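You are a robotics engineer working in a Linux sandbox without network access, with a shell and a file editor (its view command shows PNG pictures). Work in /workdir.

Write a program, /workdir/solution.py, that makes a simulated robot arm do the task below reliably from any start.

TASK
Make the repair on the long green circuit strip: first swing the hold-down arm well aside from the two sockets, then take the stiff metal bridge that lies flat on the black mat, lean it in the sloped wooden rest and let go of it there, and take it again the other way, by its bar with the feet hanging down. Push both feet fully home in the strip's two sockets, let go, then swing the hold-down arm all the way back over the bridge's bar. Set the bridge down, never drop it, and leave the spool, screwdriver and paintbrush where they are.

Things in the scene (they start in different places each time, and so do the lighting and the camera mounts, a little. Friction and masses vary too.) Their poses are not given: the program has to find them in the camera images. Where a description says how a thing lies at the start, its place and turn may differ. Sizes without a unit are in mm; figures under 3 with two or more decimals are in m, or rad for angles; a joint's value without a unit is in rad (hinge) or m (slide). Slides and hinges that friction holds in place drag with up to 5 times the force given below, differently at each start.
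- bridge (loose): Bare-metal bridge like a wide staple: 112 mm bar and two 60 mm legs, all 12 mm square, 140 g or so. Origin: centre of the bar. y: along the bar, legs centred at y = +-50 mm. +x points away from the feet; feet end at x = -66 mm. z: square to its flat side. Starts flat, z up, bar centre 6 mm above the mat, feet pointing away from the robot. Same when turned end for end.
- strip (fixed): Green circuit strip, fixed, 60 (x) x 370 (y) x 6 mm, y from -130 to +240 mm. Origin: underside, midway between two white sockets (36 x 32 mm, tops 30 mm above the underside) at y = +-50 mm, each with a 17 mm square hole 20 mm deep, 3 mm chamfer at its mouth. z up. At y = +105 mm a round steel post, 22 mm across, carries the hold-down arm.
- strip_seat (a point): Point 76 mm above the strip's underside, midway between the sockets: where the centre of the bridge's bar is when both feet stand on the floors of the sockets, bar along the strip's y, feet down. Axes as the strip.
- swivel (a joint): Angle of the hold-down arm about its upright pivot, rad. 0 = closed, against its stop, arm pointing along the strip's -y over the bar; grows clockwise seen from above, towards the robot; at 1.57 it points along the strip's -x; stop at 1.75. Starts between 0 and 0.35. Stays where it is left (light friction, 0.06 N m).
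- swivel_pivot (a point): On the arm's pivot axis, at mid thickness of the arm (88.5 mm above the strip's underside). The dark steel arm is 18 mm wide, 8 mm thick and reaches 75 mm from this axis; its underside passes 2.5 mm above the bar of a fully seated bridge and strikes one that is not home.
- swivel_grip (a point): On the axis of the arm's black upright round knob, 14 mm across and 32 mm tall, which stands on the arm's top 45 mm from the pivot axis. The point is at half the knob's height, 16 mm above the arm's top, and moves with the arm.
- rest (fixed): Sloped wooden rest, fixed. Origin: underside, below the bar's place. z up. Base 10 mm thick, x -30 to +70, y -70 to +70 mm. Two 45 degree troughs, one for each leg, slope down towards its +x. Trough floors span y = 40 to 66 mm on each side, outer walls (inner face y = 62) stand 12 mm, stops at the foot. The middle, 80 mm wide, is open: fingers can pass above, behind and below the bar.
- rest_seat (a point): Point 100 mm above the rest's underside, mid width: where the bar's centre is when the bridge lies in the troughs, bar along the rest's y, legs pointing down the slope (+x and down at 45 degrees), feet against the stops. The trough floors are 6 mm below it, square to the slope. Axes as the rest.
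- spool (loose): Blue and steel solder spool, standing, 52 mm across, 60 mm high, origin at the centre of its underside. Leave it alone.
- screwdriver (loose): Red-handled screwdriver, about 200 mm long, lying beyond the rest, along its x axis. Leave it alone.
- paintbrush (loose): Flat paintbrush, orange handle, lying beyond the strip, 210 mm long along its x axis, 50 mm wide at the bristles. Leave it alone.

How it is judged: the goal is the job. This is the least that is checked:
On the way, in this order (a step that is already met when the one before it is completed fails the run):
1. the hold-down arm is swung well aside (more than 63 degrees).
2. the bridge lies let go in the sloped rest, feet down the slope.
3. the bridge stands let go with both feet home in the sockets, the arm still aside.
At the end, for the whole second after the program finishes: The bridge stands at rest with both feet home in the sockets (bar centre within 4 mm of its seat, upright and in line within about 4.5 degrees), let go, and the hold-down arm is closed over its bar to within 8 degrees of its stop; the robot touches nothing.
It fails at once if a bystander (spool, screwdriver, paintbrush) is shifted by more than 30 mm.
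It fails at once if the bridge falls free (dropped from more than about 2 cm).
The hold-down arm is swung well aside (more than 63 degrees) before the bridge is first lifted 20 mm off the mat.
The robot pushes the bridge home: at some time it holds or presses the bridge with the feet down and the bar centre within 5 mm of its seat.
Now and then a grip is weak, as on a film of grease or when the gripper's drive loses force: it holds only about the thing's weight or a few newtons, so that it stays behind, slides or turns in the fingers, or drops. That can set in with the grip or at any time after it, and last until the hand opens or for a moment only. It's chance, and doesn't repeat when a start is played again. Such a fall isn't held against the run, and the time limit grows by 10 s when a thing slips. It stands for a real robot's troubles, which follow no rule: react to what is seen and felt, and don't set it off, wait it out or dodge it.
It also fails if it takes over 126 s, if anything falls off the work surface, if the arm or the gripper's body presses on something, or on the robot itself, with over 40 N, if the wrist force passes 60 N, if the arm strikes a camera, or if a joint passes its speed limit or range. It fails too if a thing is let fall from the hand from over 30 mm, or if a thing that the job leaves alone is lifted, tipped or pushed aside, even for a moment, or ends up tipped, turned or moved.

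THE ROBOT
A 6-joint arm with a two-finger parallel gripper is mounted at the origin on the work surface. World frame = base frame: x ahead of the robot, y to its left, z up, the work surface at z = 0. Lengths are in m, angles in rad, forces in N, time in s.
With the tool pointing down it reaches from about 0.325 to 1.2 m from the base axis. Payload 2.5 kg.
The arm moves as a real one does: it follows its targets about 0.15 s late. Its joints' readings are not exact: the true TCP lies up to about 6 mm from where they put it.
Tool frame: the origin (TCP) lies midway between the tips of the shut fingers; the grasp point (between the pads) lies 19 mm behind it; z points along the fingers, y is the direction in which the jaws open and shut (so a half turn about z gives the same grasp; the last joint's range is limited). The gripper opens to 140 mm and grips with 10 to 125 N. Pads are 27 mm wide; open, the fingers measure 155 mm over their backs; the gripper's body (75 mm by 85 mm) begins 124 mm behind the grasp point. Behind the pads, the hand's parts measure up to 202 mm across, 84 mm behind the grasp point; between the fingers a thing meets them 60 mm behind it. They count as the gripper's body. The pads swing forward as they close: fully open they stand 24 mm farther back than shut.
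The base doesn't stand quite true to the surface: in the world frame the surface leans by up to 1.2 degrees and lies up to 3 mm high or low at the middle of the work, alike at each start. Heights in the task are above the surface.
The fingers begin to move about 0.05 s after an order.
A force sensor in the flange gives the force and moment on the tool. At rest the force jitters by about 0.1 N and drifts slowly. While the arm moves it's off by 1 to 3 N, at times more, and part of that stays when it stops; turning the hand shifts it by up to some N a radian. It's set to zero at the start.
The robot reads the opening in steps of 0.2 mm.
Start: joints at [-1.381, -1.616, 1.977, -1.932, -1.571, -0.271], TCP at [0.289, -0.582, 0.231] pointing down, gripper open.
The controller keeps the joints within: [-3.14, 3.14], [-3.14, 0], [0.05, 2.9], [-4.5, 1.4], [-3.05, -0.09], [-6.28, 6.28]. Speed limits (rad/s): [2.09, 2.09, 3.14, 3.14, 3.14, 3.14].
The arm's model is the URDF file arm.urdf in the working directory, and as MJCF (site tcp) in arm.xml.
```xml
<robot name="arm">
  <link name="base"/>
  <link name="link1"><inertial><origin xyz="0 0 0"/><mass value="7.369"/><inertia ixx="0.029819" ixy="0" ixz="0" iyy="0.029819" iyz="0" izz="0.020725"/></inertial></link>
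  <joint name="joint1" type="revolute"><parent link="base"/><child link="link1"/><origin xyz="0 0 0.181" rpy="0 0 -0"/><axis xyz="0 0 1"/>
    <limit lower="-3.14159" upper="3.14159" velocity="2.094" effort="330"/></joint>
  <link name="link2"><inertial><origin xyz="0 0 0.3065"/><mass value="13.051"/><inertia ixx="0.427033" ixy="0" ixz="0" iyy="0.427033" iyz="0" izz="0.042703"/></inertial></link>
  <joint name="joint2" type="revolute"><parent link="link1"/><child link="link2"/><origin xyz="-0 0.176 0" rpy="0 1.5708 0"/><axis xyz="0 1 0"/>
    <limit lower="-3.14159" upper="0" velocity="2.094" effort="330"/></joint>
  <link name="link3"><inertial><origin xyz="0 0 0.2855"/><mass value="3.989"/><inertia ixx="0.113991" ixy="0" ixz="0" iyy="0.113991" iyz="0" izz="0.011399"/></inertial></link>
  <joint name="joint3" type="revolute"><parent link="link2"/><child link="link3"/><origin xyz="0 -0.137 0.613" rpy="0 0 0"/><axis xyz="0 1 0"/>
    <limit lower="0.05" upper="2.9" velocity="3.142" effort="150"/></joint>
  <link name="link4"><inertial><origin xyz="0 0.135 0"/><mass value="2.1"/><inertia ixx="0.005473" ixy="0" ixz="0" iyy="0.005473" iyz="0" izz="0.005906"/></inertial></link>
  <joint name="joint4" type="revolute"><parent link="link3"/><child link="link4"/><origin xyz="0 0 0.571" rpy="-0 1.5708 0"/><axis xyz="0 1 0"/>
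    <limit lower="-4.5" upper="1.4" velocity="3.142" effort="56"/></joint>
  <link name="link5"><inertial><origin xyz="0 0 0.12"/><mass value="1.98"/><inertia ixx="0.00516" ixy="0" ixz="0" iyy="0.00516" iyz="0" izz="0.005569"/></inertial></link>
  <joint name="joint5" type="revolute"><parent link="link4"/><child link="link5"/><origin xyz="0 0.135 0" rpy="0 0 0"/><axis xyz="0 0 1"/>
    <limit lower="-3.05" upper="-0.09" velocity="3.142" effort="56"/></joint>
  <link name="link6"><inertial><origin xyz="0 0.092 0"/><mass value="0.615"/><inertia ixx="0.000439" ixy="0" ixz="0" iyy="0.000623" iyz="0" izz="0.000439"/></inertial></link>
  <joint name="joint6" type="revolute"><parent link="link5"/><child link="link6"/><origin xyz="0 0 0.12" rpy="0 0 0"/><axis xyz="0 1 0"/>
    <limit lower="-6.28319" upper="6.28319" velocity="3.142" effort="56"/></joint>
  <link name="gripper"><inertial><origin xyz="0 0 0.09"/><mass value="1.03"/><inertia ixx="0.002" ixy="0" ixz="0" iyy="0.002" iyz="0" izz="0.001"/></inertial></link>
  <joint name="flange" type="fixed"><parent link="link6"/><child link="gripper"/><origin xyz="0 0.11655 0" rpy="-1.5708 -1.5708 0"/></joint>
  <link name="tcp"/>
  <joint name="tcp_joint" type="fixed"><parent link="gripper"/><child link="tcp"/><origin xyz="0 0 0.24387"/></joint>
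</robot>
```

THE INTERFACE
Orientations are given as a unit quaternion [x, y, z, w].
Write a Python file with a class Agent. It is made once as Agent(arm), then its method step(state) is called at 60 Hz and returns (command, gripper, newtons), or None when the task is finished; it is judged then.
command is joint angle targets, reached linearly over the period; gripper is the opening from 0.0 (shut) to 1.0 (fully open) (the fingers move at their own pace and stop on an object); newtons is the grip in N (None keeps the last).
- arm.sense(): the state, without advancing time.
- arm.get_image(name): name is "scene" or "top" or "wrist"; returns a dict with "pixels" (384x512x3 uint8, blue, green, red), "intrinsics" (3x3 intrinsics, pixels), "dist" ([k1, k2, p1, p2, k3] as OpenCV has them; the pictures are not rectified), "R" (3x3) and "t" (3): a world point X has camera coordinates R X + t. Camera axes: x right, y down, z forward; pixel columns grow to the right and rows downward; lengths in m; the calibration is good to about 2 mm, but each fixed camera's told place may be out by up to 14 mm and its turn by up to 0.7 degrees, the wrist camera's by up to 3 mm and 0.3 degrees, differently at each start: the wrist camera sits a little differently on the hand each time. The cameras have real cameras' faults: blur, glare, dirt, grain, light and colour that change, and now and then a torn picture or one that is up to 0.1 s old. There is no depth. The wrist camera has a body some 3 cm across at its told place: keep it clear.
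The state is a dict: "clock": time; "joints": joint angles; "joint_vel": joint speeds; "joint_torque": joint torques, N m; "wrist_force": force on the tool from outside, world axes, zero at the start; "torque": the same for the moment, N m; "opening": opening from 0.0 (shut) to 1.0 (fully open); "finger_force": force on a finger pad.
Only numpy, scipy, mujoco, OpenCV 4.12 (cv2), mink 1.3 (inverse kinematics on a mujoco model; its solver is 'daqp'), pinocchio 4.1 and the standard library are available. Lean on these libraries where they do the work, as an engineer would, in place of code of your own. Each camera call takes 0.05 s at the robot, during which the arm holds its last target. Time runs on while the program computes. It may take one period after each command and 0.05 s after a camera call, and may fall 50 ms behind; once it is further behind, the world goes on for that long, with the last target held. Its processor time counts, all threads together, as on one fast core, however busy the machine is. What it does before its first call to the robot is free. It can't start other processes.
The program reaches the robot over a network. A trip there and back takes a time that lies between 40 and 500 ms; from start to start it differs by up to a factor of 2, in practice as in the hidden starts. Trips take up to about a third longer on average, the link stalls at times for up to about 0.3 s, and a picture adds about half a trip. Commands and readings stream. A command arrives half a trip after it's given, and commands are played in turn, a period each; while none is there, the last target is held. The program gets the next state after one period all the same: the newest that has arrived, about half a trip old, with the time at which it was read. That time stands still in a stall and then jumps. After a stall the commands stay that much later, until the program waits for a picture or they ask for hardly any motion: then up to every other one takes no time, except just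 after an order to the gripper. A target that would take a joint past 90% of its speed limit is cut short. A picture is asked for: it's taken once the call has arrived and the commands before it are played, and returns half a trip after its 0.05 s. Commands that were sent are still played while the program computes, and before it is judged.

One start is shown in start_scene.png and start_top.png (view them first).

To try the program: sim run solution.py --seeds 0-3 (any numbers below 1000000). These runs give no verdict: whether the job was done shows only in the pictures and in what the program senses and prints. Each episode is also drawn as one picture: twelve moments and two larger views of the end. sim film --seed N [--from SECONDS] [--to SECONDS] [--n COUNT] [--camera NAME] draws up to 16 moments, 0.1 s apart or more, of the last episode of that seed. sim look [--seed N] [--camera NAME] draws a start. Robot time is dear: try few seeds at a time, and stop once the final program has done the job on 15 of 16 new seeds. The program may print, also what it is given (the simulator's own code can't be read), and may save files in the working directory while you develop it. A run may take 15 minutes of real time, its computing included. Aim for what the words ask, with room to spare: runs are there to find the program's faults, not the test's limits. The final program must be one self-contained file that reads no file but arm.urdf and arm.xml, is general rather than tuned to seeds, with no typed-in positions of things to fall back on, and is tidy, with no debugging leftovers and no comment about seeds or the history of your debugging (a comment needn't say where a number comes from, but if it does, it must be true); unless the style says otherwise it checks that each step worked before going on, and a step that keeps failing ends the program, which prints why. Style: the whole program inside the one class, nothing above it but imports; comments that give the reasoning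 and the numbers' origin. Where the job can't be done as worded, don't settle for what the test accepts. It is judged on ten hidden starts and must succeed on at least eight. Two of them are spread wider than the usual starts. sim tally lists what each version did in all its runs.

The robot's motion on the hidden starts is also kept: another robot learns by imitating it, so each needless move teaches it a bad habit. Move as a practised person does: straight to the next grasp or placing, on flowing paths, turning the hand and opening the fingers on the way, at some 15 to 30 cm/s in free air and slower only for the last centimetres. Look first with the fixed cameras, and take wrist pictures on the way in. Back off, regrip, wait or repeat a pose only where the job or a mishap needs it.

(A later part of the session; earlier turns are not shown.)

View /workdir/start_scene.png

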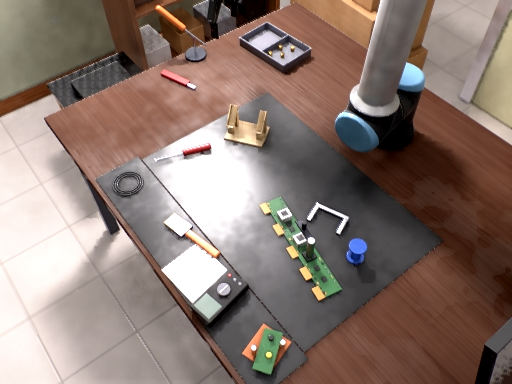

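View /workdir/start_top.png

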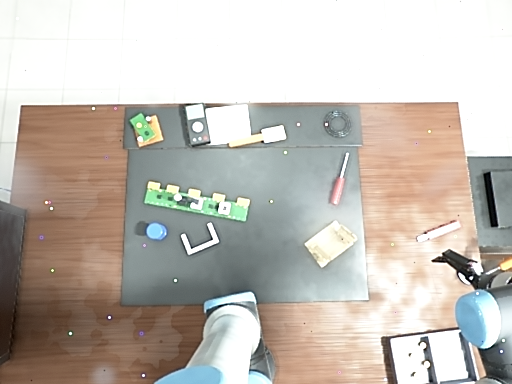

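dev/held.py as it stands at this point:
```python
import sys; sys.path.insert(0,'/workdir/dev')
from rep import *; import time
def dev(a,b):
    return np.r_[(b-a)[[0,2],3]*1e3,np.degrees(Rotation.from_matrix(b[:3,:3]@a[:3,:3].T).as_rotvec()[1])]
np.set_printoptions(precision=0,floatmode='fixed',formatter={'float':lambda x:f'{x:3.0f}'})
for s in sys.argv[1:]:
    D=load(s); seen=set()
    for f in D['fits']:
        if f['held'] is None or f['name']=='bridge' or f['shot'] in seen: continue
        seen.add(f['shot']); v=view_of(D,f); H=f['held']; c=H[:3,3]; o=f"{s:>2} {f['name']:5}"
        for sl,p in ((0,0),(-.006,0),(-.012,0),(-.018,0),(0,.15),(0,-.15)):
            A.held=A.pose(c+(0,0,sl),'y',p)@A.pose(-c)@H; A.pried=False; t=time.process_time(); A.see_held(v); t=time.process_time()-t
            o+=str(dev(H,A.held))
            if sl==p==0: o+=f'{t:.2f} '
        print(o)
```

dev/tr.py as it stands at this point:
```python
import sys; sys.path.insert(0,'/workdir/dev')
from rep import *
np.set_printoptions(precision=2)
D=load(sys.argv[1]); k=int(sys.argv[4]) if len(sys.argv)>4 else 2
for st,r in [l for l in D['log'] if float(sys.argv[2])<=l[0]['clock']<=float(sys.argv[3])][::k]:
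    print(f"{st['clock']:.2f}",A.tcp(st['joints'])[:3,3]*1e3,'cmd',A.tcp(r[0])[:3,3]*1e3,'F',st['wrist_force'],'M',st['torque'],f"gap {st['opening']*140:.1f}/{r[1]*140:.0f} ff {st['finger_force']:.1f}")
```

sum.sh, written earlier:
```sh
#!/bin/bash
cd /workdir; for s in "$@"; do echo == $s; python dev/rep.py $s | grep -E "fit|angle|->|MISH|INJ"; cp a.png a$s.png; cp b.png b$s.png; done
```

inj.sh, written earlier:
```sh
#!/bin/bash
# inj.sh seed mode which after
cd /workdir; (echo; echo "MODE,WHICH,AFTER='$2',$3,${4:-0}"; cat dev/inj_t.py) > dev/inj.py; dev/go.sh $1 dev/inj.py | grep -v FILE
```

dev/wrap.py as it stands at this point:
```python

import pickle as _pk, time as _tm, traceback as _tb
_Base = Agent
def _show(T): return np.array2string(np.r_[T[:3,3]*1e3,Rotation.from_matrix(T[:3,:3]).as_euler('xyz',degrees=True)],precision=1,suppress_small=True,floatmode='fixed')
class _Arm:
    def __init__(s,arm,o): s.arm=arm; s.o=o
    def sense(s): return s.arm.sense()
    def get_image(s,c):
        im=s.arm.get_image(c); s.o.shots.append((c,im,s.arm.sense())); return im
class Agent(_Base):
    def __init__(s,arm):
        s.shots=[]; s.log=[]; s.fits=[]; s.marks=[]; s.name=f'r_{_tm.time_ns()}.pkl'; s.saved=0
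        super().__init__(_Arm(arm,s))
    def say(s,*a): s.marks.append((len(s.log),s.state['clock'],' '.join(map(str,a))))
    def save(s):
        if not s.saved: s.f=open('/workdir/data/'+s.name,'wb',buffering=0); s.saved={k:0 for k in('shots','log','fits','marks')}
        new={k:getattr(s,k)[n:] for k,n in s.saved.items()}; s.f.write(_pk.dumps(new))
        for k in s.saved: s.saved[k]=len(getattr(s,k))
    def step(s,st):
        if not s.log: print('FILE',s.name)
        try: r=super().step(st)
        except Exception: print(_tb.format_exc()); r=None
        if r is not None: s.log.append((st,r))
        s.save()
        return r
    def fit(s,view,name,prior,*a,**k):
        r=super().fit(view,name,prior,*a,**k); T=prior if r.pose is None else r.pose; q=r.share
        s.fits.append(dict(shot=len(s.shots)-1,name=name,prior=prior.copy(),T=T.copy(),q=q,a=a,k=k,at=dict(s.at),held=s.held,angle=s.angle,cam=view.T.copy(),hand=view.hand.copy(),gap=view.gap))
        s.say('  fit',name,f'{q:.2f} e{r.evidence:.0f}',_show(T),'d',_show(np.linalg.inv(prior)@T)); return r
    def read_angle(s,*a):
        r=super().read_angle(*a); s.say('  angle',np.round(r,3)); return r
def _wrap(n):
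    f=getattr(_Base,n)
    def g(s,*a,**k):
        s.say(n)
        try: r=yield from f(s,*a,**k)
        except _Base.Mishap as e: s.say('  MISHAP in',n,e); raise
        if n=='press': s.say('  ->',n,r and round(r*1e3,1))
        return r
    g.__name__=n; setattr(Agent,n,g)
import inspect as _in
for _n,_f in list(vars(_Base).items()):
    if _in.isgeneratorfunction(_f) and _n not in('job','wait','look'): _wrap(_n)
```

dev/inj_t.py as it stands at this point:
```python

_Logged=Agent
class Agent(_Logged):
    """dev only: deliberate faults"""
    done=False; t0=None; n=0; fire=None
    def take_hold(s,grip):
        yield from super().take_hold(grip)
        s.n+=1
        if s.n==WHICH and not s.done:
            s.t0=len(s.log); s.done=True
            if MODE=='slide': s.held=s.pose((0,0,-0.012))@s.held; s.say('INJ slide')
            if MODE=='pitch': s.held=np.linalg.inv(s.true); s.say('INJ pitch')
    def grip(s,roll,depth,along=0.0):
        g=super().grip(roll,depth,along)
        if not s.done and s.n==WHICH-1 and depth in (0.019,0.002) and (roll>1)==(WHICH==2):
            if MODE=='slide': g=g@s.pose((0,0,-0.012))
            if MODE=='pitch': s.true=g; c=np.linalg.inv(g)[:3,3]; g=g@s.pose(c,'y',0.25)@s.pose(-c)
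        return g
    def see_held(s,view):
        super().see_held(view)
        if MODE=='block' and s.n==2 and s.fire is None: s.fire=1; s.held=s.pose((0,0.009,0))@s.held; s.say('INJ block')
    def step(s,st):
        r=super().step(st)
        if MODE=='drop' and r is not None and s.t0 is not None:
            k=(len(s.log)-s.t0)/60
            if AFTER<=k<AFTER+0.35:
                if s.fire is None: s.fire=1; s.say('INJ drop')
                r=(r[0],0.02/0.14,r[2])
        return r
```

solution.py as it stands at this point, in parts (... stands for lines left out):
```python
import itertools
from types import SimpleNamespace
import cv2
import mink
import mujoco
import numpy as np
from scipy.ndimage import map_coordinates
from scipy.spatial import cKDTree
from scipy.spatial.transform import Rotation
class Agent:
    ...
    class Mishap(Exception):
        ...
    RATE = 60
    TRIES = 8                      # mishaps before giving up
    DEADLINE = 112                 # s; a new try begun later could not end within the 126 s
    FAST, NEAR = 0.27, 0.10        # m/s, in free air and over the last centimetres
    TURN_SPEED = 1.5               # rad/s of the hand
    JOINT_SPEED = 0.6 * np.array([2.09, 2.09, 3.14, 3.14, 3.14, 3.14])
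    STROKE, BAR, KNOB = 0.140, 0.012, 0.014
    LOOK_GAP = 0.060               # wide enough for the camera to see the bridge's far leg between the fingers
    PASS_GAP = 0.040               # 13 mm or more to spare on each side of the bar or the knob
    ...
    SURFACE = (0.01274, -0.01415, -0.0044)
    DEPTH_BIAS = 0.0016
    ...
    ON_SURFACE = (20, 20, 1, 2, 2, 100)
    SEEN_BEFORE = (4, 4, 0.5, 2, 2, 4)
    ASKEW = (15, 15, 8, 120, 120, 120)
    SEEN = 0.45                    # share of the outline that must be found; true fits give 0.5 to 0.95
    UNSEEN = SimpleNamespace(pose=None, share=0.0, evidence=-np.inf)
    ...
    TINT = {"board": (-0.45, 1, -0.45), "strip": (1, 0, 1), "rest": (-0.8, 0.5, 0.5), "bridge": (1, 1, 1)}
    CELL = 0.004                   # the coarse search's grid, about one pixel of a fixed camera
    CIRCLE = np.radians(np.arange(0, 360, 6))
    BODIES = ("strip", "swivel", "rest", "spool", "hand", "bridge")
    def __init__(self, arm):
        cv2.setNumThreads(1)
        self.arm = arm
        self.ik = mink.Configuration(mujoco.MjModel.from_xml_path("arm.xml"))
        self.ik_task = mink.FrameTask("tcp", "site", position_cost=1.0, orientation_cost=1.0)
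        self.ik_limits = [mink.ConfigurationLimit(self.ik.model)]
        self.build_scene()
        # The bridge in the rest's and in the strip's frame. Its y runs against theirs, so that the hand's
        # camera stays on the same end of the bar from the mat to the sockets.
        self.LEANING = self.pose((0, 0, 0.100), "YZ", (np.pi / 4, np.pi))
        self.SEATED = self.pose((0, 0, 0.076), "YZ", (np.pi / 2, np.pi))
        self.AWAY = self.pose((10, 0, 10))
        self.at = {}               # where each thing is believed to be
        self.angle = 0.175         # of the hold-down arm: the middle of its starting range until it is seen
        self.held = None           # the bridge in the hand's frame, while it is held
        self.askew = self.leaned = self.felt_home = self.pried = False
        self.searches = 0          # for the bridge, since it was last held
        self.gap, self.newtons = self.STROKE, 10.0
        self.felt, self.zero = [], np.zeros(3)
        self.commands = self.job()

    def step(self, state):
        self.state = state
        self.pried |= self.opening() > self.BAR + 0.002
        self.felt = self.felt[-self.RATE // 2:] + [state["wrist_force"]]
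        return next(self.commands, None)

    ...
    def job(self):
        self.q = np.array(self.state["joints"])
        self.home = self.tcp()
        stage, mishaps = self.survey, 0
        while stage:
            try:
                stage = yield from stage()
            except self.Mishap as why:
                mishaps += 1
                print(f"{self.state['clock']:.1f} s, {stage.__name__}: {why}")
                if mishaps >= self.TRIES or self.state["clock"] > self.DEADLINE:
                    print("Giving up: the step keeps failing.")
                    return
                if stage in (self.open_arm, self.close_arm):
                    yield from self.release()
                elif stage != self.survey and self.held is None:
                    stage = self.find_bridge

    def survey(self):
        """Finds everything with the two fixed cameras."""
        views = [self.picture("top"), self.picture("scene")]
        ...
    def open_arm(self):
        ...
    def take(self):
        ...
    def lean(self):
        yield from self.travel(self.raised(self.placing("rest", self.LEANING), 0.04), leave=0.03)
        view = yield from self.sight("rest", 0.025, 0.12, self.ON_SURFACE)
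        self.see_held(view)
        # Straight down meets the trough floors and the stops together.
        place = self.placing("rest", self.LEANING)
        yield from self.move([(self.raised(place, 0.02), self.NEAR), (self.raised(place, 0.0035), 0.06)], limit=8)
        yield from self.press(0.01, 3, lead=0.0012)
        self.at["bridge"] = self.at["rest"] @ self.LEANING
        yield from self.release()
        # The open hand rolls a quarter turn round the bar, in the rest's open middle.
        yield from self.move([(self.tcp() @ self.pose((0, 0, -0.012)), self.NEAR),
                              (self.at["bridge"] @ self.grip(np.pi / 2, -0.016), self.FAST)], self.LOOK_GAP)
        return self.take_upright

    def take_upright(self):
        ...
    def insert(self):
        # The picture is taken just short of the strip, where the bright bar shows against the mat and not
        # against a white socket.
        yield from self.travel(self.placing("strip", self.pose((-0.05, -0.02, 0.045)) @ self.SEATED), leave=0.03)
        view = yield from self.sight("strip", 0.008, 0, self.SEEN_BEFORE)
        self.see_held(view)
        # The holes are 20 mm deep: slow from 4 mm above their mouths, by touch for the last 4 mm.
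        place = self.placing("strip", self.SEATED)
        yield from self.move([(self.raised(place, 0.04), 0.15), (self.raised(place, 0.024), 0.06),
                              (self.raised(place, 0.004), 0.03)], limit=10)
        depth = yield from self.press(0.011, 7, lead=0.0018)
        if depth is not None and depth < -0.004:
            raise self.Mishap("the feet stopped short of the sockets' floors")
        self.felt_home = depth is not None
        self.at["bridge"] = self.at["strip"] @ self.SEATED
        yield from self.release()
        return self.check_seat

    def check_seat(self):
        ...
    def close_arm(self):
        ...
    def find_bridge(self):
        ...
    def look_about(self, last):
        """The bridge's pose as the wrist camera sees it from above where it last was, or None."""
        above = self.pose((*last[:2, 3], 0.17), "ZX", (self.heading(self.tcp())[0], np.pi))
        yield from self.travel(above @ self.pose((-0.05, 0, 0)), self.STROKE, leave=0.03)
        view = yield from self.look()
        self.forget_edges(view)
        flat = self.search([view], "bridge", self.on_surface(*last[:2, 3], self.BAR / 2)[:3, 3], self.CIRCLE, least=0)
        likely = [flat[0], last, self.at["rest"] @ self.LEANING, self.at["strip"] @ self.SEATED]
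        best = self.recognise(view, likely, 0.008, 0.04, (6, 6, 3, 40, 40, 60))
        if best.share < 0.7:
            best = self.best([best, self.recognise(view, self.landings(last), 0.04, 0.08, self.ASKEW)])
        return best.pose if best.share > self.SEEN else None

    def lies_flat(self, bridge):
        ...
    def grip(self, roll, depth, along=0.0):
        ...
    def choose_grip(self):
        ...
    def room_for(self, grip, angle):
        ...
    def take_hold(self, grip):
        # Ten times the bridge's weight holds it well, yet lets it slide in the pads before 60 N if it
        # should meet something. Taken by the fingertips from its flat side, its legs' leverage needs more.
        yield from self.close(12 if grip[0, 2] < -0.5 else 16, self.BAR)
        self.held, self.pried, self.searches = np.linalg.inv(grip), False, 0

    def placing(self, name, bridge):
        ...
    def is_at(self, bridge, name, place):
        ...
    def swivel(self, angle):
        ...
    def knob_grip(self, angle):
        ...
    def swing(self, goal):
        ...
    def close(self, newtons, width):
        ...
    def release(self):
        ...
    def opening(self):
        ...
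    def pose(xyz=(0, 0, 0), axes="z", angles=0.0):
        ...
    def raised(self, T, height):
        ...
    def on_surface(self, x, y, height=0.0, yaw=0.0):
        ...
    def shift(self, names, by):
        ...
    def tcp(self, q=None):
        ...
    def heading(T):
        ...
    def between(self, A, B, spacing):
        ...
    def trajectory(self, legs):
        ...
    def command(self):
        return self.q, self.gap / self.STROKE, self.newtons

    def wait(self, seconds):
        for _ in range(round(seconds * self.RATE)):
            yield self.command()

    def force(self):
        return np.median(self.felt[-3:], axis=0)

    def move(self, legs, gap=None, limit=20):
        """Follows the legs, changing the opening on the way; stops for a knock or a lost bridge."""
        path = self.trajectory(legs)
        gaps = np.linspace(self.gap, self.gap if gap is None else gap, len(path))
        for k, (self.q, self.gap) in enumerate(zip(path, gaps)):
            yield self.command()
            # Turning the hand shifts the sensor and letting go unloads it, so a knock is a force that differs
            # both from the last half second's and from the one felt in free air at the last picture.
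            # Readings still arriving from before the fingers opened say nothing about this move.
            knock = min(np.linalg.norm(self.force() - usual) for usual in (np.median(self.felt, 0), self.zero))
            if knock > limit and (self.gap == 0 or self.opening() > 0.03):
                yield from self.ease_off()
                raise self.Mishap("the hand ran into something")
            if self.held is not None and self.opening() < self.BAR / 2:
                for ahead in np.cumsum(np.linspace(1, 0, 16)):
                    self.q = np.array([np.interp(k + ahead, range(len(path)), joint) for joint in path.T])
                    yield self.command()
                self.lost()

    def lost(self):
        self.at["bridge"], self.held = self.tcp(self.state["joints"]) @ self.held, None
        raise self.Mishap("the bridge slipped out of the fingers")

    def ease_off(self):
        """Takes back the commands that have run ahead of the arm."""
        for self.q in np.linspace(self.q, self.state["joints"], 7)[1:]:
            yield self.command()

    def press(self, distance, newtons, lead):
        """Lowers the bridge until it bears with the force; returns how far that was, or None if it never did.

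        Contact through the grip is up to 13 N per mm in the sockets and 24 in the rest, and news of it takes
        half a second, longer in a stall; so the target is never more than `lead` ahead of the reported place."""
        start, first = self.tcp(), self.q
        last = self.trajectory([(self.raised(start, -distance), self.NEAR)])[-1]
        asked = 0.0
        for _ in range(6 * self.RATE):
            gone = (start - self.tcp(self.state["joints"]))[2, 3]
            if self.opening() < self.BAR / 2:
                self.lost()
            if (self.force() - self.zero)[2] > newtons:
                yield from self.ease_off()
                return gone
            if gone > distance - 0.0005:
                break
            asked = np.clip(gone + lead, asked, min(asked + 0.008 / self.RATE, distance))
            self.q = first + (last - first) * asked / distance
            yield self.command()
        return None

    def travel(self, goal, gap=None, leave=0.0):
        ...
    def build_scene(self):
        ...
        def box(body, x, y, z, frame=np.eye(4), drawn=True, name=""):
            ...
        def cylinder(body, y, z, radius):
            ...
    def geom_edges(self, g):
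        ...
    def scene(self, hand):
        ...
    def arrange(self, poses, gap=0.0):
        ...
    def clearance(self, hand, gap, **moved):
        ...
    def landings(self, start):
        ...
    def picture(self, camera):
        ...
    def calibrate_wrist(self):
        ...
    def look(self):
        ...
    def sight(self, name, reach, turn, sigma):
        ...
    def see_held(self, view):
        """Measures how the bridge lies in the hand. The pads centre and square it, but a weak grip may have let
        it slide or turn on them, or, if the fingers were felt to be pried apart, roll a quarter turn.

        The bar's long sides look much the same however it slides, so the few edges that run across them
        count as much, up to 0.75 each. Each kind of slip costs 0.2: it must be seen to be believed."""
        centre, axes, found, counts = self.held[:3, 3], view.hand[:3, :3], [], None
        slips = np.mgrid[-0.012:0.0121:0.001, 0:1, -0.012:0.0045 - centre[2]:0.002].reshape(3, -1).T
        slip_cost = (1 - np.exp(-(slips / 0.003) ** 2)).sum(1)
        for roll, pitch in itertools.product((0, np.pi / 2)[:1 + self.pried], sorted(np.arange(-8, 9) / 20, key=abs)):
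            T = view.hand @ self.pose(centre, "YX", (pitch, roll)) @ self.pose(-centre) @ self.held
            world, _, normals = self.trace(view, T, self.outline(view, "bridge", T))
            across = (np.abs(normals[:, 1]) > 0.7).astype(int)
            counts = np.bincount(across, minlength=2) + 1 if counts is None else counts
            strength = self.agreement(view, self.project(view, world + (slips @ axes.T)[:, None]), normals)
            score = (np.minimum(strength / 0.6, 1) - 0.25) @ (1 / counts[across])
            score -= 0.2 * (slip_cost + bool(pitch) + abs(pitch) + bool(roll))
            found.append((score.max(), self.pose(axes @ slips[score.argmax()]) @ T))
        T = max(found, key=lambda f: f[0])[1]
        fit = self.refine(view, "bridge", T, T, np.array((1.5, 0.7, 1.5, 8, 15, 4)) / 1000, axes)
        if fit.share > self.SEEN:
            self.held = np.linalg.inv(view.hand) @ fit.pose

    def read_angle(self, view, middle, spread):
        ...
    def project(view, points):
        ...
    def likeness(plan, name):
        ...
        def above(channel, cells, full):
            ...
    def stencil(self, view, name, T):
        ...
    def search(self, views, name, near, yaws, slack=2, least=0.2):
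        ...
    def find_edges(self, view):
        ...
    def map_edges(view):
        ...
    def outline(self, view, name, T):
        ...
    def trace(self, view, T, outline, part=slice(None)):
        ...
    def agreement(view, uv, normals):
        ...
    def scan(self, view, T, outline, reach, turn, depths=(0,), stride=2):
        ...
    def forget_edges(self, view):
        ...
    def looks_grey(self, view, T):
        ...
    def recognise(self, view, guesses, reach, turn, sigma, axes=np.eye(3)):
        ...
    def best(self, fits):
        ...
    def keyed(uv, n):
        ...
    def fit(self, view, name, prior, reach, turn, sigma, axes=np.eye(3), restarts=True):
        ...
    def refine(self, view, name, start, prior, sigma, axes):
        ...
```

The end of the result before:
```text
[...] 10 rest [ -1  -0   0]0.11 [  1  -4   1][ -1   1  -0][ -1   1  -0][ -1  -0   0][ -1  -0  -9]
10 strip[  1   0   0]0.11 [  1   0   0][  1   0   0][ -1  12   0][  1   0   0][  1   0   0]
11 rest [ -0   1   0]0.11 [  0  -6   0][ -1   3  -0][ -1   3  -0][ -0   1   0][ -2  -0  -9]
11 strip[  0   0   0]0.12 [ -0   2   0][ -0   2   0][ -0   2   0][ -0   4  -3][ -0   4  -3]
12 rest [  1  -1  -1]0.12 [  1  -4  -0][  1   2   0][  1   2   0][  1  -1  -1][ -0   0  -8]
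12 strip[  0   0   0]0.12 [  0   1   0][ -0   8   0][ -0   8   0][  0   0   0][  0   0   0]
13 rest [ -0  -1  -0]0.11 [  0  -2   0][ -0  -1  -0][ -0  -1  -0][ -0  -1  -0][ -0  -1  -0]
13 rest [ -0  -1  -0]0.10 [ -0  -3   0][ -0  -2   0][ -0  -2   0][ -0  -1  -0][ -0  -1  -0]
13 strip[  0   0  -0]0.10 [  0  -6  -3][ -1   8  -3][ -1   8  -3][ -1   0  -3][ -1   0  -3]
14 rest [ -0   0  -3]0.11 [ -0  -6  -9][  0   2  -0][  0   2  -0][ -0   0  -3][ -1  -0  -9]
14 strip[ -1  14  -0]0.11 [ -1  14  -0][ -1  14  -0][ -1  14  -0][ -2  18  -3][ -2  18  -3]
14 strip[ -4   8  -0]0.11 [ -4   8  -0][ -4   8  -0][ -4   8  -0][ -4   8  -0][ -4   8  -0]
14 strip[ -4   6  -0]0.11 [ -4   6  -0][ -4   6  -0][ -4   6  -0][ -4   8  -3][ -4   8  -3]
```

```bash
cd /workdir && python - <<'E'
s=open('solution.py').read()
s=s.replace("""        for roll, pitch in itertools.product((0, np.pi / 2)[:1 + self.pried], sorted(np.arange(-8, 9) / 20, key=abs)):
""","""        pitches = np.r_[0, np.arange(0.1, 0.42, 0.05), -np.arange(0.1, 0.42, 0.05)]
        for roll, pitch in itertools.product((0, np.pi / 2)[:1 + self.pried], pitches):
""").replace("slip_cost + bool(pitch) + abs(pitch) + bool(roll)","slip_cost + 1.5 * bool(pitch) + bool(roll)")
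s=s.replace("Each kind of slip costs 0.2: it must be seen to be believed.","A slip must be seen to be believed: each kind costs 0.2, and a turn,\n        for which a central grip gives no cause, 0.3.")
open('solution.py','w').write(s)
E
python dev/held.py 0 1 2 3 4 5 6 7 8 9 10 11 12 13 14 | cut -c1-70; python dev/tr.py 13 48.6 50.9 4
```

```text
 0 rest [ -0  -1  -0]0.10 [ -0  -3   0][  0 -12  -9][ -0  -1  -0][ -1 
 0 strip[  0  -0  -0]0.11 [  1  -2   0][  1  -2   0][  1  -2   0][  1 
 1 rest [ -0  -0  -0]0.10 [  0  -3   0][ -0  -0  -0][ -0  -0  -0][ -0 
 1 strip[ -0  -0  -0]0.11 [ -0  -0  -0][ -0  -0  -0][ -1  14   0][ -1 
 2 rest [ -0   0  -0]0.10 [ -0   1  -0][ -0   1  -0][ -0   1  -0][ -0 
 2 strip[  1   0  -0]0.11 [  1   1  -0][  1   1  -0][  1   1  -0][  0 
 3 rest [  1  -1  -1]0.10 [  1  -5   1][  1  -1  -1][  1  -1  -1][  1 
 3 strip[  0   3   0]0.11 [ -0   4  -0][ -0   4  -0][ -1   7  -0][ -0 
 4 rest [ -1   0   0]0.10 [ -0  -6   0][  0 -12   0][  1 -18  -0][  1 
 4 strip[  1   2   0]0.10 [  1  -4   0][  2 -12  -0][  3 -18  -0][  1 
 5 rest [ -0  -0   0]0.10 [ -0  -1   1][ -0  -0   0][ -0  -0   0][  1 
 5 strip[ -2   5  -0]0.10 [  0   8   0][  0   8   0][  0   8   0][ -0 
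 6 rest [ -0  -0  -0]0.10 [  1  -5   0][  0 -12   0][ -0  -0  -0][ -0 
 6 strip[  1  -1   0]0.10 [  1  -1   0][  1  -1   0][  2  -3   0][  1 
 7 rest [  1  -1  -0]0.10 [  1  -3   0][  1  -3   0][  1  -3   0][  0 
 7 strip[  0   1   0]0.11 [ -1   2   0][ -1   2   0][ -2  10  -0][  0 
 8 rest [ -0   1   0]0.10 [ -0   1   0][ -0   1   0][ -0   1   0][ -0 
 9 rest [ -0  -1  -0]0.09 [  0  -4   1][ -0  -1  -0][ -0  -1  -0][ -1 
 9 strip[ -0  -1  -0]0.09 [ -0  -1  -0][ -0  -1  -0][ -0  -1  -0][ -0 
10 rest [ -1  -0   0]0.10 [  1  -4   1][ -1   1  -0][ -1   1  -0][ -1 
10 strip[  1   0   0]0.10 [  1   0   0][  1   0   0][ -1  12   0][  1 
11 rest [ -0   1   0]0.09 [  0  -6   0][ -1   3  -0][ -1   3  -0][ -0 
11 strip[  0   0   0]0.10 [ -0   2   0][ -0   2   0][ -0   2   0][ -0 
12 rest [  1  -1  -1]0.10 [  1  -4  -0][  1   2   0][  1   2   0][  0 
12 strip[  0   0   0]0.09 [  0   1   0][ -0   8   0][ -0   8   0][  0 
13 rest [ -0  -1  -0]0.09 [  0  -2   0][ -0  -1  -0][ -0  -1  -0][ -0 
13 rest [ -0  -1  -0]0.09 [ -0  -3   0][ -0  -2   0][ -0  -2   0][ -0 
13 strip[  0   0  -0]0.09 [  1  -6  -0][ -1  12  -0][ -1  12  -0][ -1 
14 rest [  1   0   0]0.10 [  1  -6   0][  0   2  -0][  0   2  -0][ -0 
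14 strip[ -1  14  -0]0.09 [ -1  14  -0][ -1  14  -0][ -1  14  -0][ -2 
14 strip[ -4   8  -0]0.10 [ -4   8  -0][ -4   8  -0][ -4   8  -0][ -4 
14 strip[ -4   6  -0]0.09 [ -4   6  -0][ -4   6  -0][ -4   6  -0][ -4 
48.60 [621.41  95.15  83.66] cmd [621.63  95.16  68.72] F [ 1.21  1.96 -0.83] M [ 0.04 -0.04 -0.03] gap 11.5/0 ff 12.6
48.65 [621.46  95.16  82.15] cmd [621.62  95.16  67.1 ] F [ 1.48  1.83 -0.63] M [ 0.04 -0.04 -0.03] gap 11.5/0 ff 12.6
48.75 [621.52  95.17  79.17] cmd [621.61  95.16  66.11] F [ 1.31  1.6  -0.47] M [ 0.03 -0.04 -0.02] gap 11.5/0 ff 12.6
48.80 [621.52  95.18  77.66] cmd [621.6   95.17  65.72] F [ 1.1   2.24 -1.03] M [ 0.03 -0.03 -0.03] gap 11.5/0 ff 12.6
48.88 [621.53  95.18  75.17] cmd [621.6   95.17  65.66] F [ 1.2   2.09 -0.41] M [ 0.03 -0.04 -0.03] gap 11.5/0 ff 12.6
48.94 [621.54  95.17  73.42] cmd [621.6   95.17  65.66] F [ 1.43  2.58 -0.36] M [ 0.03 -0.04 -0.03] gap 11.5/0 ff 12.6
49.00 [621.55  95.17  71.68] cmd [621.6   95.17  65.66] F [ 1.22  2.47 -0.72] M [ 0.03 -0.04 -0.03] gap 11.5/0 ff 12.6
49.06 [621.52  95.17  69.98] cmd [621.6   95.17  65.66] F [ 1.32  2.05 -1.08] M [ 0.03 -0.04 -0.03] gap 11.5/0 ff 12.6
49.15 [621.48  95.18  67.73] cmd [621.6   95.17  65.66] F [ 1.26  2.08 -0.53] M [ 0.03 -0.04 -0.02] gap 11.5/0 ff 12.6
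49.21 [621.46  95.18  66.75] cmd [621.61  95.16  65.21] F [ 1.43  1.93 -0.68] M [ 0.03 -0.03 -0.03] gap 11.5/0 ff 12.6
49.27 [621.45  95.17  66.15] cmd [621.61  95.16  64.67] F [ 1.53  2.14 -0.96] M [ 0.04 -0.04 -0.03] gap 11.5/0 ff 12.6
49.33 [621.47  95.19  65.82] cmd [621.62  95.16  64.14] F [ 1.45  2.09 -0.98] M [ 0.04 -0.05 -0.04] gap 11.5/0 ff 12.6
49.42 [621.48  95.18  65.65] cmd [621.62  95.16  63.84] F [ 1.16  1.91 -0.97] M [ 0.03 -0.04 -0.02] gap 11.5/0 ff 12.6
49.48 [621.5   95.18  65.61] cmd [621.62  95.16  63.8 ] F [ 1.27  1.96 -0.94] M [ 0.03 -0.04 -0.03] gap 11.5/0 ff 12.6
49.55 [621.5   95.18  65.57] cmd [621.62  95.16  63.76] F [ 1.19  2.2  -0.69] M [ 0.03 -0.04 -0.02] gap 11.5/0 ff 12.6
49.60 [621.54  95.17  65.47] cmd [621.62  95.16  63.66] F [ 1.05  1.73 -0.69] M [ 0.03 -0.04 -0.03] gap 11.5/0 ff 12.6
49.67 [621.54  95.18  65.13] cmd [621.63  95.16  63.33] F [ 1.11  2.13 -0.77] M [ 0.03 -0.04 -0.03] gap 11.5/0 ff 12.6
49.75 [621.53  95.17  64.57] cmd [621.63  95.16  62.79] F [ 1.1   2.31 -0.65] M [ 0.03 -0.04 -0.02] gap 11.5/0 ff 12.6
49.82 [621.51  95.18  64.15] cmd [621.63  95.16  62.34] F [ 1.19  2.06 -0.68] M [ 0.04 -0.05 -0.03] gap 11.5/0 ff 12.6
49.88 [621.51  95.18  63.93] cmd [621.63  95.16  62.12] F [ 1.08  2.37 -0.24] M [ 0.04 -0.04 -0.03] gap 11.5/0 ff 12.6
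49.94 [621.51  95.17  63.77] cmd [621.63  95.16  61.96] F [ 1.56  1.91 -0.24] M [ 0.04 -0.04 -0.03] gap 11.5/0 ff 12.6
50.01 [621.52  95.17  63.64] cmd [621.63  95.16  61.84] F [ 1.3   1.91 -0.59] M [ 0.04 -0.04 -0.03] gap 11.5/0 ff 12.6
50.06 [621.53  95.18  63.5 ] cmd [621.63  95.16  61.69] F [ 1.11  1.99 -0.61] M [ 0.04 -0.04 -0.03] gap 11.5/0 ff 12.6
50.14 [621.54  95.18  63.07] cmd [621.63  95.16  61.26] F [ 1.06  1.84 -0.2 ] M [ 0.03 -0.03 -0.03] gap 11.5/0 ff 12.6
50.21 [621.67  95.14  62.79] cmd [621.63  95.16  60.98] F [-0.14  1.65  5.51] M [-0.03  0.31 -0.02] gap 11.5/0 ff 13.2
50.27 [621.94  95.1   62.73] cmd [621.73  95.14  61.87] F [-1.28  1.67  9.42] M [ 0.03  0.86 -0.01] gap 11.5/0 ff 13.8
50.35 [622.15  95.09  62.69] cmd [621.82  95.12  62.77] F [-1.26  1.69 11.72] M [ 0.09  0.89 -0.02] gap 11.5/12 ff 14.0
50.39 [622.24  95.07  62.68] cmd [621.82  95.12  62.77] F [-1.6   1.91 13.16] M [ 0.09  1.04 -0.02] gap 11.5/22 ff 14.2
50.46 [622.36  95.06  62.65] cmd [621.82  95.12  62.77] F [-2.21  1.84 15.21] M [ 0.1   1.24 -0.02] gap 11.5/32 ff 14.6
50.52 [622.52  95.05  62.6 ] cmd [621.82  95.12  62.77] F [-2.27  1.77 18.66] M [ 0.12  1.5  -0.04] gap 11.5/40 ff 15.2
50.62 [622.81  95.01  62.55] cmd [621.83  95.12  63.16] F [-2.59  2.41 20.07] M [ 0.13  1.54 -0.03] gap 11.5/40 ff 15.8
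50.67 [622.68  95.03  62.67] cmd [621.85  95.12  65.38] F [-1.86  1.75 12.72] M [ 0.14  1.21 -0.03] gap 11.5/40 ff 14.9
50.74 [622.21  95.09  62.66] cmd [621.9   95.11  70.79] F [1.04 2.1  0.38] M [ 0.02 -0.02 -0.03] gap 15.4/40 ff 0.0
50.81 [621.88  95.12  62.6 ] cmd [621.94  95.11  79.17] F [1.06 2.2  0.71] M [ 0.03 -0.02 -0.04] gap 24.9/40 ff 0.0
50.88 [621.84  95.13  62.68] cmd [621.85  95.38  88.78] F [1.56 2.12 0.09] M [ 0.04 -0.03 -0.04] gap 35.0/40 ff 0.0
```

```bash
cd /workdir && python - <<'E'
s=open('solution.py').read()
def rep(a,b):
    global s
    assert s.count(a)==1,(s.count(a),a); s=s.replace(a,b)
rep('''        self.askew = self.leaned = self.felt_home = self.pried = False
        self.searches = 0          # for the bridge, since it was last held
        self.gap, self.newtons = self.STROKE, 10.0
        self.felt, self.zero = [], np.zeros(3)
''','''        self.askew = False         # the loose bridge is not lying flat on the mat
        self.leaned = False        # it has lain in the rest
        self.felt_home = False     # its feet were felt to meet the sockets' floors
        self.pried = False         # since it was taken, the fingers have been forced apart
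        self.doubt = False         # since it was taken, it may have moved in the fingers
        self.searches = 0          # for it, since it was last held
        self.gap, self.newtons = self.STROKE, 10.0
        self.recent = []           # the last half second's states
        self.zero = np.zeros(3)    # the force felt in free air
''')
rep('''        self.felt = self.felt[-self.RATE // 2:] + [state["wrist_force"]]
''','''        self.recent = self.recent[-self.RATE // 2:] + [state]
        self.doubt |= self.pried or max(s["finger_force"] for s in self.recent[-5:]) < self.newtons / 2
''')
rep('''                elif stage != self.survey and self.held is None:
                    stage = self.find_bridge
''','''                elif stage != self.survey and self.held is None:
                    stage = self.find_bridge
                elif stage == self.insert and mishaps % 2 == 0:
                    stage = self.lean      # the troughs square the bridge up for a fresh grip
                self.doubt = True
''')
rep('''        place = self.placing("rest", self.LEANING)
        yield from self.move([(self.raised(place, 0.02), self.NEAR), (self.raised(place, 0.0035), 0.06)], limit=8)
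        yield from self.press(0.01, 3, lead=0.0012)
''','''        place = self.placing("rest", self.LEANING)
        by_touch = 0.012 if self.doubt else 0.0035
        yield from self.move([(self.raised(place, 0.02), self.NEAR), (self.raised(place, by_touch), 0.06)], limit=8)
        yield from self.press(by_touch + 0.008, 3, lead=0.0012)
''')
rep('''        # The holes are 20 mm deep: slow from 4 mm above their mouths, by touch for the last 4 mm.
        place = self.placing("strip", self.SEATED)
        yield from self.move([(self.raised(place, 0.04), 0.15), (self.raised(place, 0.024), 0.06),
                              (self.raised(place, 0.004), 0.03)], limit=10)
        depth = yield from self.press(0.011, 7, lead=0.0018)
        if depth is not None and depth < -0.004:
''','''        # The holes are 20 mm deep: slow from above their mouths and by touch for the last 4 mm, or by touch all
        # the way if the bridge may not be where it is thought to be.
        place = self.placing("strip", self.SEATED)
        by_touch, lead = (0.03, 0.0025) if self.doubt else (0.004, 0.0018)
        yield from self.move([(self.raised(place, 0.04), 0.15), (self.raised(place, max(by_touch, 0.024)), 0.06),
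                              (self.raised(place, by_touch), 0.03)], limit=10)
        depth = yield from self.press(by_touch + 0.014, 7, lead)
        if depth is not None and by_touch - depth > 0.012:     # the mouths' chamfers end 17 mm up
''')
rep('''        self.held, self.pried, self.searches = np.linalg.inv(grip), False, 0
''','''        self.held, self.searches = np.linalg.inv(grip), 0
        self.pried = self.doubt = False
''')
rep('''        # Ten times the bridge's weight holds it well, yet lets it slide in the pads before 60 N if it
        # should meet something. Taken by the fingertips from its flat side, its legs' leverage needs more.
''','''        # The bridge weighs 1.4 N, so a light grip does. Taken by the fingertips from its flat side, its legs'
        # leverage needs a little more.
''')
rep('''    def force(self):
        return np.median(self.felt[-3:], axis=0)
''','''    def force(self, periods=3):
        return np.median([state["wrist_force"] for state in self.recent[-periods:]], axis=0)
''')
rep("for usual in (np.median(self.felt, 0), self.zero))","for usual in (self.force(self.RATE // 2), self.zero))")
rep('''                yield from self.ease_off()
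                raise self.Mishap("the hand ran into something")
''','''                yield from self.ease_off(self.recent[-10:][0])     # to where it was just before
                yield from self.wait(0.8)                          # for the readings to catch up
                raise self.Mishap("the hand ran into something")
''')
rep('''    def ease_off(self):
        """Takes back the commands that have run ahead of the arm."""
        for self.q in np.linspace(self.q, self.state["joints"], 7)[1:]:
''','''    def ease_off(self, state):
        """Takes back the commands that have run ahead of the arm."""
        for self.q in np.linspace(self.q, state["joints"], 7)[1:]:
''')
rep("                yield from self.ease_off()\n                return gone","                yield from self.ease_off(self.state)\n                return gone")
rep("for _ in range(6 * self.RATE):","for _ in range(20 * self.RATE):")
rep('''        if fit.share > self.SEEN:
            self.held = np.linalg.inv(view.hand) @ fit.pose
''','''        before = self.held
        if fit.share > self.SEEN:
            self.held = np.linalg.inv(view.hand) @ fit.pose
        self.doubt |= fit.share <= self.SEEN or np.linalg.norm((self.held - before) @ (-0.06, 0, 0, 1)) > 0.005
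''')
rep('''        if best.share < 0.7:
''','''        if best.evidence < 100:    # chance finds on the rest give up to 70, the bridge in plain sight 120 or more
''')
rep("return best.pose if best.share > self.SEEN else None","return best.pose if best.share > self.SEEN or best.evidence >= 100 else None")
open('solution.py','w').write(s)
s=open('dev/wrap.py').read()
s=s.replace("    def fit(s,view,name,prior,*a,**k):\n        r=super().fit(view,name,prior,*a,**k);","""    def see_held(s,view):
        b=s.held; s.inh=True; super().see_held(view); s.inh=False
        s.say('  held',np.round((s.held-b)[:3,3]*1e3,1),'doubt',s.doubt,'pried',s.pried)
    inh=False
    def refine(s,view,name,start,prior,sigma,axes):
        r=super().refine(view,name,start,prior,sigma,axes)
        return s.note(r,view,name,view.hand@s.held,(0.004,0,sigma*1e3,axes),{}) if s.inh else r
    def fit(s,view,name,prior,*a,**k): return s.note(super().fit(view,name,prior,*a,**k),view,name,prior,a,k)
    def note(s,r,view,name,prior,a,k):
       """)
open('dev/wrap.py','w').write(s)
E
sed -i 's/fit|angle|->|MISH|INJ/fit|angle|->|MISH|INJ|held/' dev/sum.sh
dev/inj.sh 14 slide 2; dev/inj.sh 15 block 2; dev/inj.sh 16 drop 1 0.1;  dev/inj.sh 17 drop 2 0.45; dev/sum.sh 14 15 16 17
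```

```text
seed 14: ran (41.61 s, 2.2 s of it while the program computed)
  peaks (forces smoothed over 0.04 s; joint_speed as a share of its limit): {'wrist_N': 26.17, 'joint_speed': 0.6}
  printed:
seed 14 drawn, picture: /workdir/pics/film_62_14.png
1 run
seed 15: ran (58.93 s, 2.9 s of it while the program computed)
  peaks (forces smoothed over 0.04 s; joint_speed as a share of its limit): {'wrist_N': 58.49, 'joint_speed': 0.6}
  printed:
    27.7 s, insert: the hand ran into something
    32.8 s, insert: the feet stopped short of the sockets' floors
seed 15 drawn, picture: /workdir/pics/film_63_15.png
1 run
seed 16: ran (47.58 s, 3.02 s of it while the program computed)
  peaks (forces smoothed over 0.04 s; joint_speed as a share of its limit): {'wrist_N': 21.94, 'joint_speed': 0.6}
  printed:
    14.1 s, lean: the bridge slipped out of the fingers
    20.2 s, lean: the bridge slipped out of the fingers
seed 16 drawn, picture: /workdir/pics/film_64_16.png
1 run
seed 17: ran (56.34 s, 3.13 s of it while the program computed)
  peaks (forces smoothed over 0.04 s; joint_speed as a share of its limit): {'wrist_N': 21.64, 'joint_speed': 0.57}
  printed:
    24.8 s, insert: the bridge slipped out of the fingers
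seed 17 drawn, picture: /workdir/pics/film_65_17.png
1 run
== 14
  1.31   fit hand 0.91 e66 [ 288.9 -581.8  231.5 -179.9   -0.0  -63.5] d [-0.5 -0.1 -0.3  0.1  0.0 -0.1]
  6.52   fit strip 0.75 e312 [715.1  -5.2   3.3  -0.1   0.8   8.1] d [  4.3 -20.0   0.7   0.0  -0.0   0.1]
  6.52   angle 0.25
 11.47   fit bridge 0.81 e171 [523.1 102.8  11.6   0.6  -0.6 146.3] d [ 4.7 -4.2  0.7 -0.0 -0.0 -3.7]
 16.17   fit rest 0.69 e177 [ 571.6 -212.0    5.7    0.8    0.0  109.0] d [-0.4  8.0  0.1 -0.0  0.0  1.0]
 16.17   fit bridge 0.66 e78 [ 580.5 -208.4  145.0   -1.1  -44.8  -71.6] d [ 0.3  0.2 -0.1 -0.0  0.0 -0.1]
 16.17   held [0.2 0.3 0.1] doubt False pried False
 19.19   -> press 3.1
 21.82   fit rest 0.71 e162 [ 570.2 -213.6    6.3    0.8   -0.0  109.0] d [-1.0  1.8  0.5 -0.1 -0.0  0.0]
 21.82   fit bridge 0.93 e81 [ 571.3 -213.1  106.6   -1.1  -45.0  -70.1] d [ 0.1 -0.2  0.3 -0.0 -0.0  0.0]
 23.05 INJ slide
 25.83   fit strip 0.85 e138 [714.9  -4.8   3.4  -0.1   0.8   8.1] d [-0.1  0.4  0.1 -0.0  0.0  0.1]
 25.83   fit bridge 0.81 e73 [ 670.1  -31.2  111.5 -172.3  -89.2    0.6] d [-13.5  -0.6   0.5  -0.0  -0.0   0.2]
 25.83   held [-0.6 -0.5 13.5] doubt True pried False
 32.88   -> press 30.8
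 35.02   fit bridge 0.71 e83 [717.6  -6.4  80.5 164.0 -89.0  24.2] d [ 1.1  2.1  1.3  0.0 -0.2 -0.2]
 39.99   fit strip 0.84 e260 [714.8  -5.7   3.5  -0.1   0.8   8.1] d [-0.3 -0.9  0.1  0.0 -0.0 -0.0]
 39.99   angle 0.01
== 15
  0.99   fit hand 0.88 e56 [ 292.4 -581.0  232.7  180.0    0.0  -63.6] d [ 0.4 -3.6 -1.5 -0.0 -0.0 -0.0]
  6.57   fit strip 0.71 e273 [630.9 170.4   3.7  -0.3   0.8 -10.5] d [ 6.2 -8.8  0.7  0.0  0.0 -2.5]
  6.57   angle 0.205
 12.13   fit bridge 0.96 e191 [ 421.5  196.6   12.6    0.1   -0.8 -167.8] d [-1.0 -2.0  0.7 -0.0  0.0  0.2]
 16.46   fit rest 0.65 e229 [ 603.5 -183.1    5.4    0.7    0.4   74.9] d [-4.4  3.2  0.4  0.0 -0.0 -3.1]
 16.46   fit bridge 0.80 e86 [ 609.1 -177.7  145.1   -1.1  -45.3 -101.6] d [ 0.2  0.6  0.9 -0.1 -0.0 -0.1]
 16.46   held [ 0.6  0.2 -0.9] doubt False pried False
 18.93   -> press 2.6
 21.28   fit rest 0.78 e229 [ 602.0 -186.1    6.2    0.7    0.4   75.0] d [-3.3  0.7  0.8 -0.0 -0.0  0.1]
 21.28   fit bridge 0.94 e118 [ 603.0 -185.4  106.8   -0.8  -45.4 -104.2] d [ 0.3 -0.4  0.5  0.2 -0.0  0.0]
 25.24   fit strip 0.81 e120 [630.9 170.0   3.8  -0.4   0.8 -10.5] d [ 0.1 -0.4  0.1 -0.0  0.0  0.0]
 25.24   fit bridge 0.94 e95 [580.2 158.5 125.9 174.4 -89.3  -4.7] d [ 0.4  1.0  0.5 -0.1 -0.0  0.2]
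 25.24   held [ 1.  -0.5 -0.4] doubt False pried False
 25.24 INJ block
 27.68   MISHAP in move the hand ran into something
 27.68   MISHAP in insert the hand ran into something
 29.02   fit strip 0.54 e73 [631.1 169.9   3.9  -0.4   0.8 -10.5] d [ 0.2 -0.0  0.1 -0.0  0.0 -0.1]
 29.02   fit bridge 0.05 e-40 [580.7 160.0 125.6 155.1 -89.1  14.4] d [-0.0  0.0  0.1 -0.0  0.0  0.0]
 29.02   held [0. 0. 0.] doubt True pried False
 32.76   -> press 13.7
 32.76   MISHAP in insert the feet stopped short of the sockets' floors
 35.36   fit rest 0.87 e188 [ 602.1 -186.1    6.2    0.7    0.4   75.2] d [-0.0 -0.1 -0.0 -0.0  0.0  0.1]
 35.36   fit bridge 0.21 e-16 [ 603.3 -185.2  144.9   -1.0  -45.7 -104.7] d [-0.0  0.1 -1.4  0.0 -0.0 -0.0]
 35.36   held [0. 0. 0.] doubt True pried False
 42.56   -> press 18.9
 43.96   fit rest 0.78 e208 [ 601.9 -186.3    6.6    0.7    0.4   75.2] d [-0.3  0.2  0.3 -0.0 -0.0  0.0]
 43.96   fit bridge 0.91 e111 [ 603.4 -185.7  106.9   -0.8  -45.4 -104.1] d [ 0.1  0.1  0.5  0.1 -0.0  0.0]
 47.78   fit strip 0.89 e134 [631.0 169.9   4.0  -0.4   0.8 -10.6] d [-0.1 -0.0  0.1 -0.0  0.0 -0.0]
 47.78   fit bridge 0.93 e96 [580.4 157.9 125.8 164.9 -89.3   4.7] d [ 0.3  1.1  0.5 -0.1 -0.0  0.2]
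 47.78   held [ 1.1 -0.5 -0.3] doubt False pried False
 50.58   -> press 2.0
 52.56   fit bridge 0.73 e85 [632.4 169.8  80.6 142.7 -89.0  26.9] d [ 0.7  0.4  0.4  0.2 -0.0 -0.2]
 57.33   fit strip 0.83 e242 [630.3 169.4   3.8  -0.4   0.8 -10.5] d [-0.6 -0.7 -0.2  0.0 -0.0  0.1]
 57.33   angle 0.025
== 16
  0.83   fit hand 0.81 e76 [ 289.3 -580.2  231.7 -180.0   -0.0  -63.5] d [-1.7 -1.1 -0.5  0.1 -0.0 -0.1]
  5.97   fit strip 0.77 e308 [622.2  48.0   4.1  -0.3   0.8  -3.6] d [ 6.8 -7.5  0.4 -0.0 -0.0  0.4]
  5.97   angle 0.055
 11.35   fit bridge 0.87 e194 [ 432.4   47.7   13.2    0.2   -0.8 -171.9] d [ 3.8 -0.1  0.8  0.0  0.0  2.1]
 13.07 INJ drop
 14.08   MISHAP in move the bridge slipped out of the fingers
 14.08   MISHAP in travel the bridge slipped out of the fingers
 14.08   MISHAP in lean the bridge slipped out of the fingers
 15.97   fit bridge 0.79 e172 [ 431.2   48.2   12.9   -1.3   -1.0 -172.1] d [-1.4  0.5  0.4 -1.3 -1.0 -0.4]
 15.97   fit bridge 0.28 e-30 [624.9  46.1  80.3 154.7 -89.1  21.5] d [ 0.2  0.2 -0.2 -0.1 -0.1 -0.1]
 15.97   fit bridge 0.06 e-91 [ 455.3  -11.3   65.6    0.5  -10.6 -155.8] d [-4.0 -0.1  0.7 -0.2 -0.1 -0.9]
 17.75   fit bridge 0.90 e172 [ 432.4   47.7   13.3    0.1   -0.8 -172.0] d [-1.1  0.6  0.9 -0.0  0.0  0.1]
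 20.18   MISHAP in move the bridge slipped out of the fingers
 20.18   MISHAP in travel the bridge slipped out of the fingers
 20.18   MISHAP in lean the bridge slipped out of the fingers
 21.94   fit bridge 0.77 e186 [ 431.0   47.8   13.7   -0.4   -0.5 -172.2] d [ 0.6 -0.8  1.2 -0.4 -0.5 -0.5]
 21.94   fit bridge 0.37 e57 [ 434.0   32.4   50.8    0.5   -4.4 -171.9] d [-0.2 -8.0  0.2 -0.4  0.4 -5.7]
 21.94   fit bridge 0.29 e-14 [622.1  45.2  80.0 156.5 -89.3  19.9] d [-0.1 -0.8  0.1 -0.1  0.1  0.0]
 23.55   fit bridge 0.91 e174 [ 431.9   47.6   13.3    0.1   -0.8 -172.1] d [-0.8  0.4  0.9 -0.0  0.0  0.0]
 27.53   fit rest 0.70 e210 [ 499.1 -273.1    7.4    0.8    0.2   93.4] d [ 0.3  3.3  0.5  0.0 -0.0 -2.6]
 27.53   fit bridge 0.75 e95 [ 503.2 -272.6  146.4   -0.9  -45.0  -83.5] d [ 0.7 -0.5 -0.3  0.1 -0.0 -0.1]
 27.53   held [-0.5  0.7  0.3] doubt False pried False
 29.94   -> press 3.0
 32.26   fit rest 0.73 e172 [ 497.6 -276.4    8.9    0.8    0.2   93.4] d [-3.3  1.8  1.4 -0.0  0.0 -0.0]
 32.26   fit bridge 0.92 e74 [ 499.5 -275.6  108.7   -1.1  -45.2  -85.8] d [-0.4  0.5  0.1  0.1  0.0 -0.0]
 36.24   fit strip 0.90 e126 [622.9  48.4   4.2  -0.3   0.8  -3.6] d [ 0.6  0.4  0.1 -0.0  0.0  0.1]
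 36.24   fit bridge 0.94 e95 [572.6  29.3 126.1 168.0 -89.4   9.1] d [-0.0  0.5  0.4 -0.0 -0.1  0.1]
 36.24   held [ 0.5 -0.4  0. ] doubt False pried False
 39.05   -> press 1.6
 41.02   fit bridge 0.58 e71 [623.9  48.1  81.0 150.0 -89.2  26.4] d [ 0.8  0.7 -0.0 -0.1  0.1 -0.1]
 45.98   fit strip 0.85 e258 [621.9  47.9   4.2  -0.3   0.8  -3.6] d [-0.9 -0.6 -0.0  0.0 -0.0 -0.1]
 45.98   angle 0.01
== 17
  1.27   fit hand 0.76 e41 [ 291.4 -583.6  233.1  180.0    0.0  -63.7] d [ 2.3 -1.6 -1.9 -0.0 -0.0  0.1]
  6.95   fit strip 0.75 e311 [672.9 113.5   3.4  -0.3   0.8  -3.1] d [ 9.5 -7.9  0.7  0.0 -0.0  0.9]
  6.95   angle 0.04
 12.91   fit bridge 0.90 e190 [ 455.4  -82.7   13.0    0.2   -0.8 -174.4] d [ 5.5 -0.4  0.4 -0.0 -0.0 -0.4]
 16.88   fit rest 0.93 e258 [ 436.3 -345.8    8.4    0.5    0.6   60.9] d [-2.6  2.1  0.3 -0.0  0.0  0.8]
 16.88   fit bridge 0.72 e74 [ 441.7 -341.9  147.6   -0.5  -45.1 -120.2] d [ 0.6  0.8  1.1  0.1  0.1 -0.2]
 16.88   held [ 0.8  0.6 -1.1] doubt False pried False
 19.36   -> press 2.3
 21.81   fit rest 0.70 e211 [ 433.7 -348.2    9.1    0.5    0.6   60.9] d [-3.4  1.2  0.6 -0.0 -0.0  0.0]
 21.81   fit bridge 0.85 e106 [ 435.3 -347.2  109.5   -0.8  -45.6 -118.7] d [-0.1 -0.0  0.7 -0.1 -0.0 -0.0]
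 23.68 INJ drop
 24.79   MISHAP in move the bridge slipped out of the fingers
 24.79   MISHAP in travel the bridge slipped out of the fingers
 24.79   MISHAP in insert the bridge slipped out of the fingers
 26.55   fit bridge 0.74 e174 [ 516.2 -211.2   13.6   -0.2    0.3   59.4] d [ 0.9  0.2  1.2 -0.2  0.3 -0.6]
 26.55   fit bridge 0.18 e-47 [ 499.1 -201.5  134.4   -0.4  -62.8 -142.2] d [ 5.3  4.2 -9.7 -1.6  0.1 -1.4]
 29.64   fit bridge 0.90 e198 [ 517.5 -212.0   12.9    0.6    0.6   59.3] d [-0.1 -1.6  0.5 -0.0 -0.0 -0.1]
 35.27   fit rest 0.91 e265 [ 436.4 -345.8    8.5    0.5    0.6   60.9] d [ 3.6  0.4  0.4 -0.0  0.0  0.1]
 35.27   fit bridge 0.71 e82 [ 435.5 -349.5  148.4   -0.1  -45.6 -118.6] d [ 0.7 -0.1 -1.0  0.7  0.0 -0.1]
 35.27   held [-0.1  0.7  1. ] doubt False pried False
 37.20   -> press 0.3
 39.77   fit rest 0.69 e204 [ 433.7 -348.3    9.1    0.5    0.6   60.9] d [-3.5  1.1  0.6 -0.0 -0.0 -0.0]
 39.77   fit bridge 0.84 e104 [ 435.4 -347.2  109.5   -0.8  -45.6 -118.6] d [-0.2  0.0  0.8 -0.1 -0.0 -0.0]
 44.18   fit strip 0.90 e125 [673.1 113.8   3.5  -0.3   0.8  -3.1] d [ 0.2  0.3  0.1 -0.0  0.0 -0.0]
 44.18   fit bridge 0.89 e79 [622.7  95.6 124.7 160.4 -89.2  16.7] d [-0.3  0.4 -0.5  0.0 -0.0 -0.0]
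 44.18   held [0.4 0.5 0.3] doubt False pried False
 47.52   -> press 2.3
 49.58   fit bridge 0.57 e65 [674.6 114.5  80.1 155.4 -89.2  21.4] d [ 0.6 -0.4  0.4 -0.0  0.0 -0.1]
 54.71   fit strip 0.84 e256 [672.6 113.5   3.7  -0.2   0.8  -3.1] d [-0.5 -0.3  0.2  0.0 -0.0  0.0]
 54.71   angle 0.01
```

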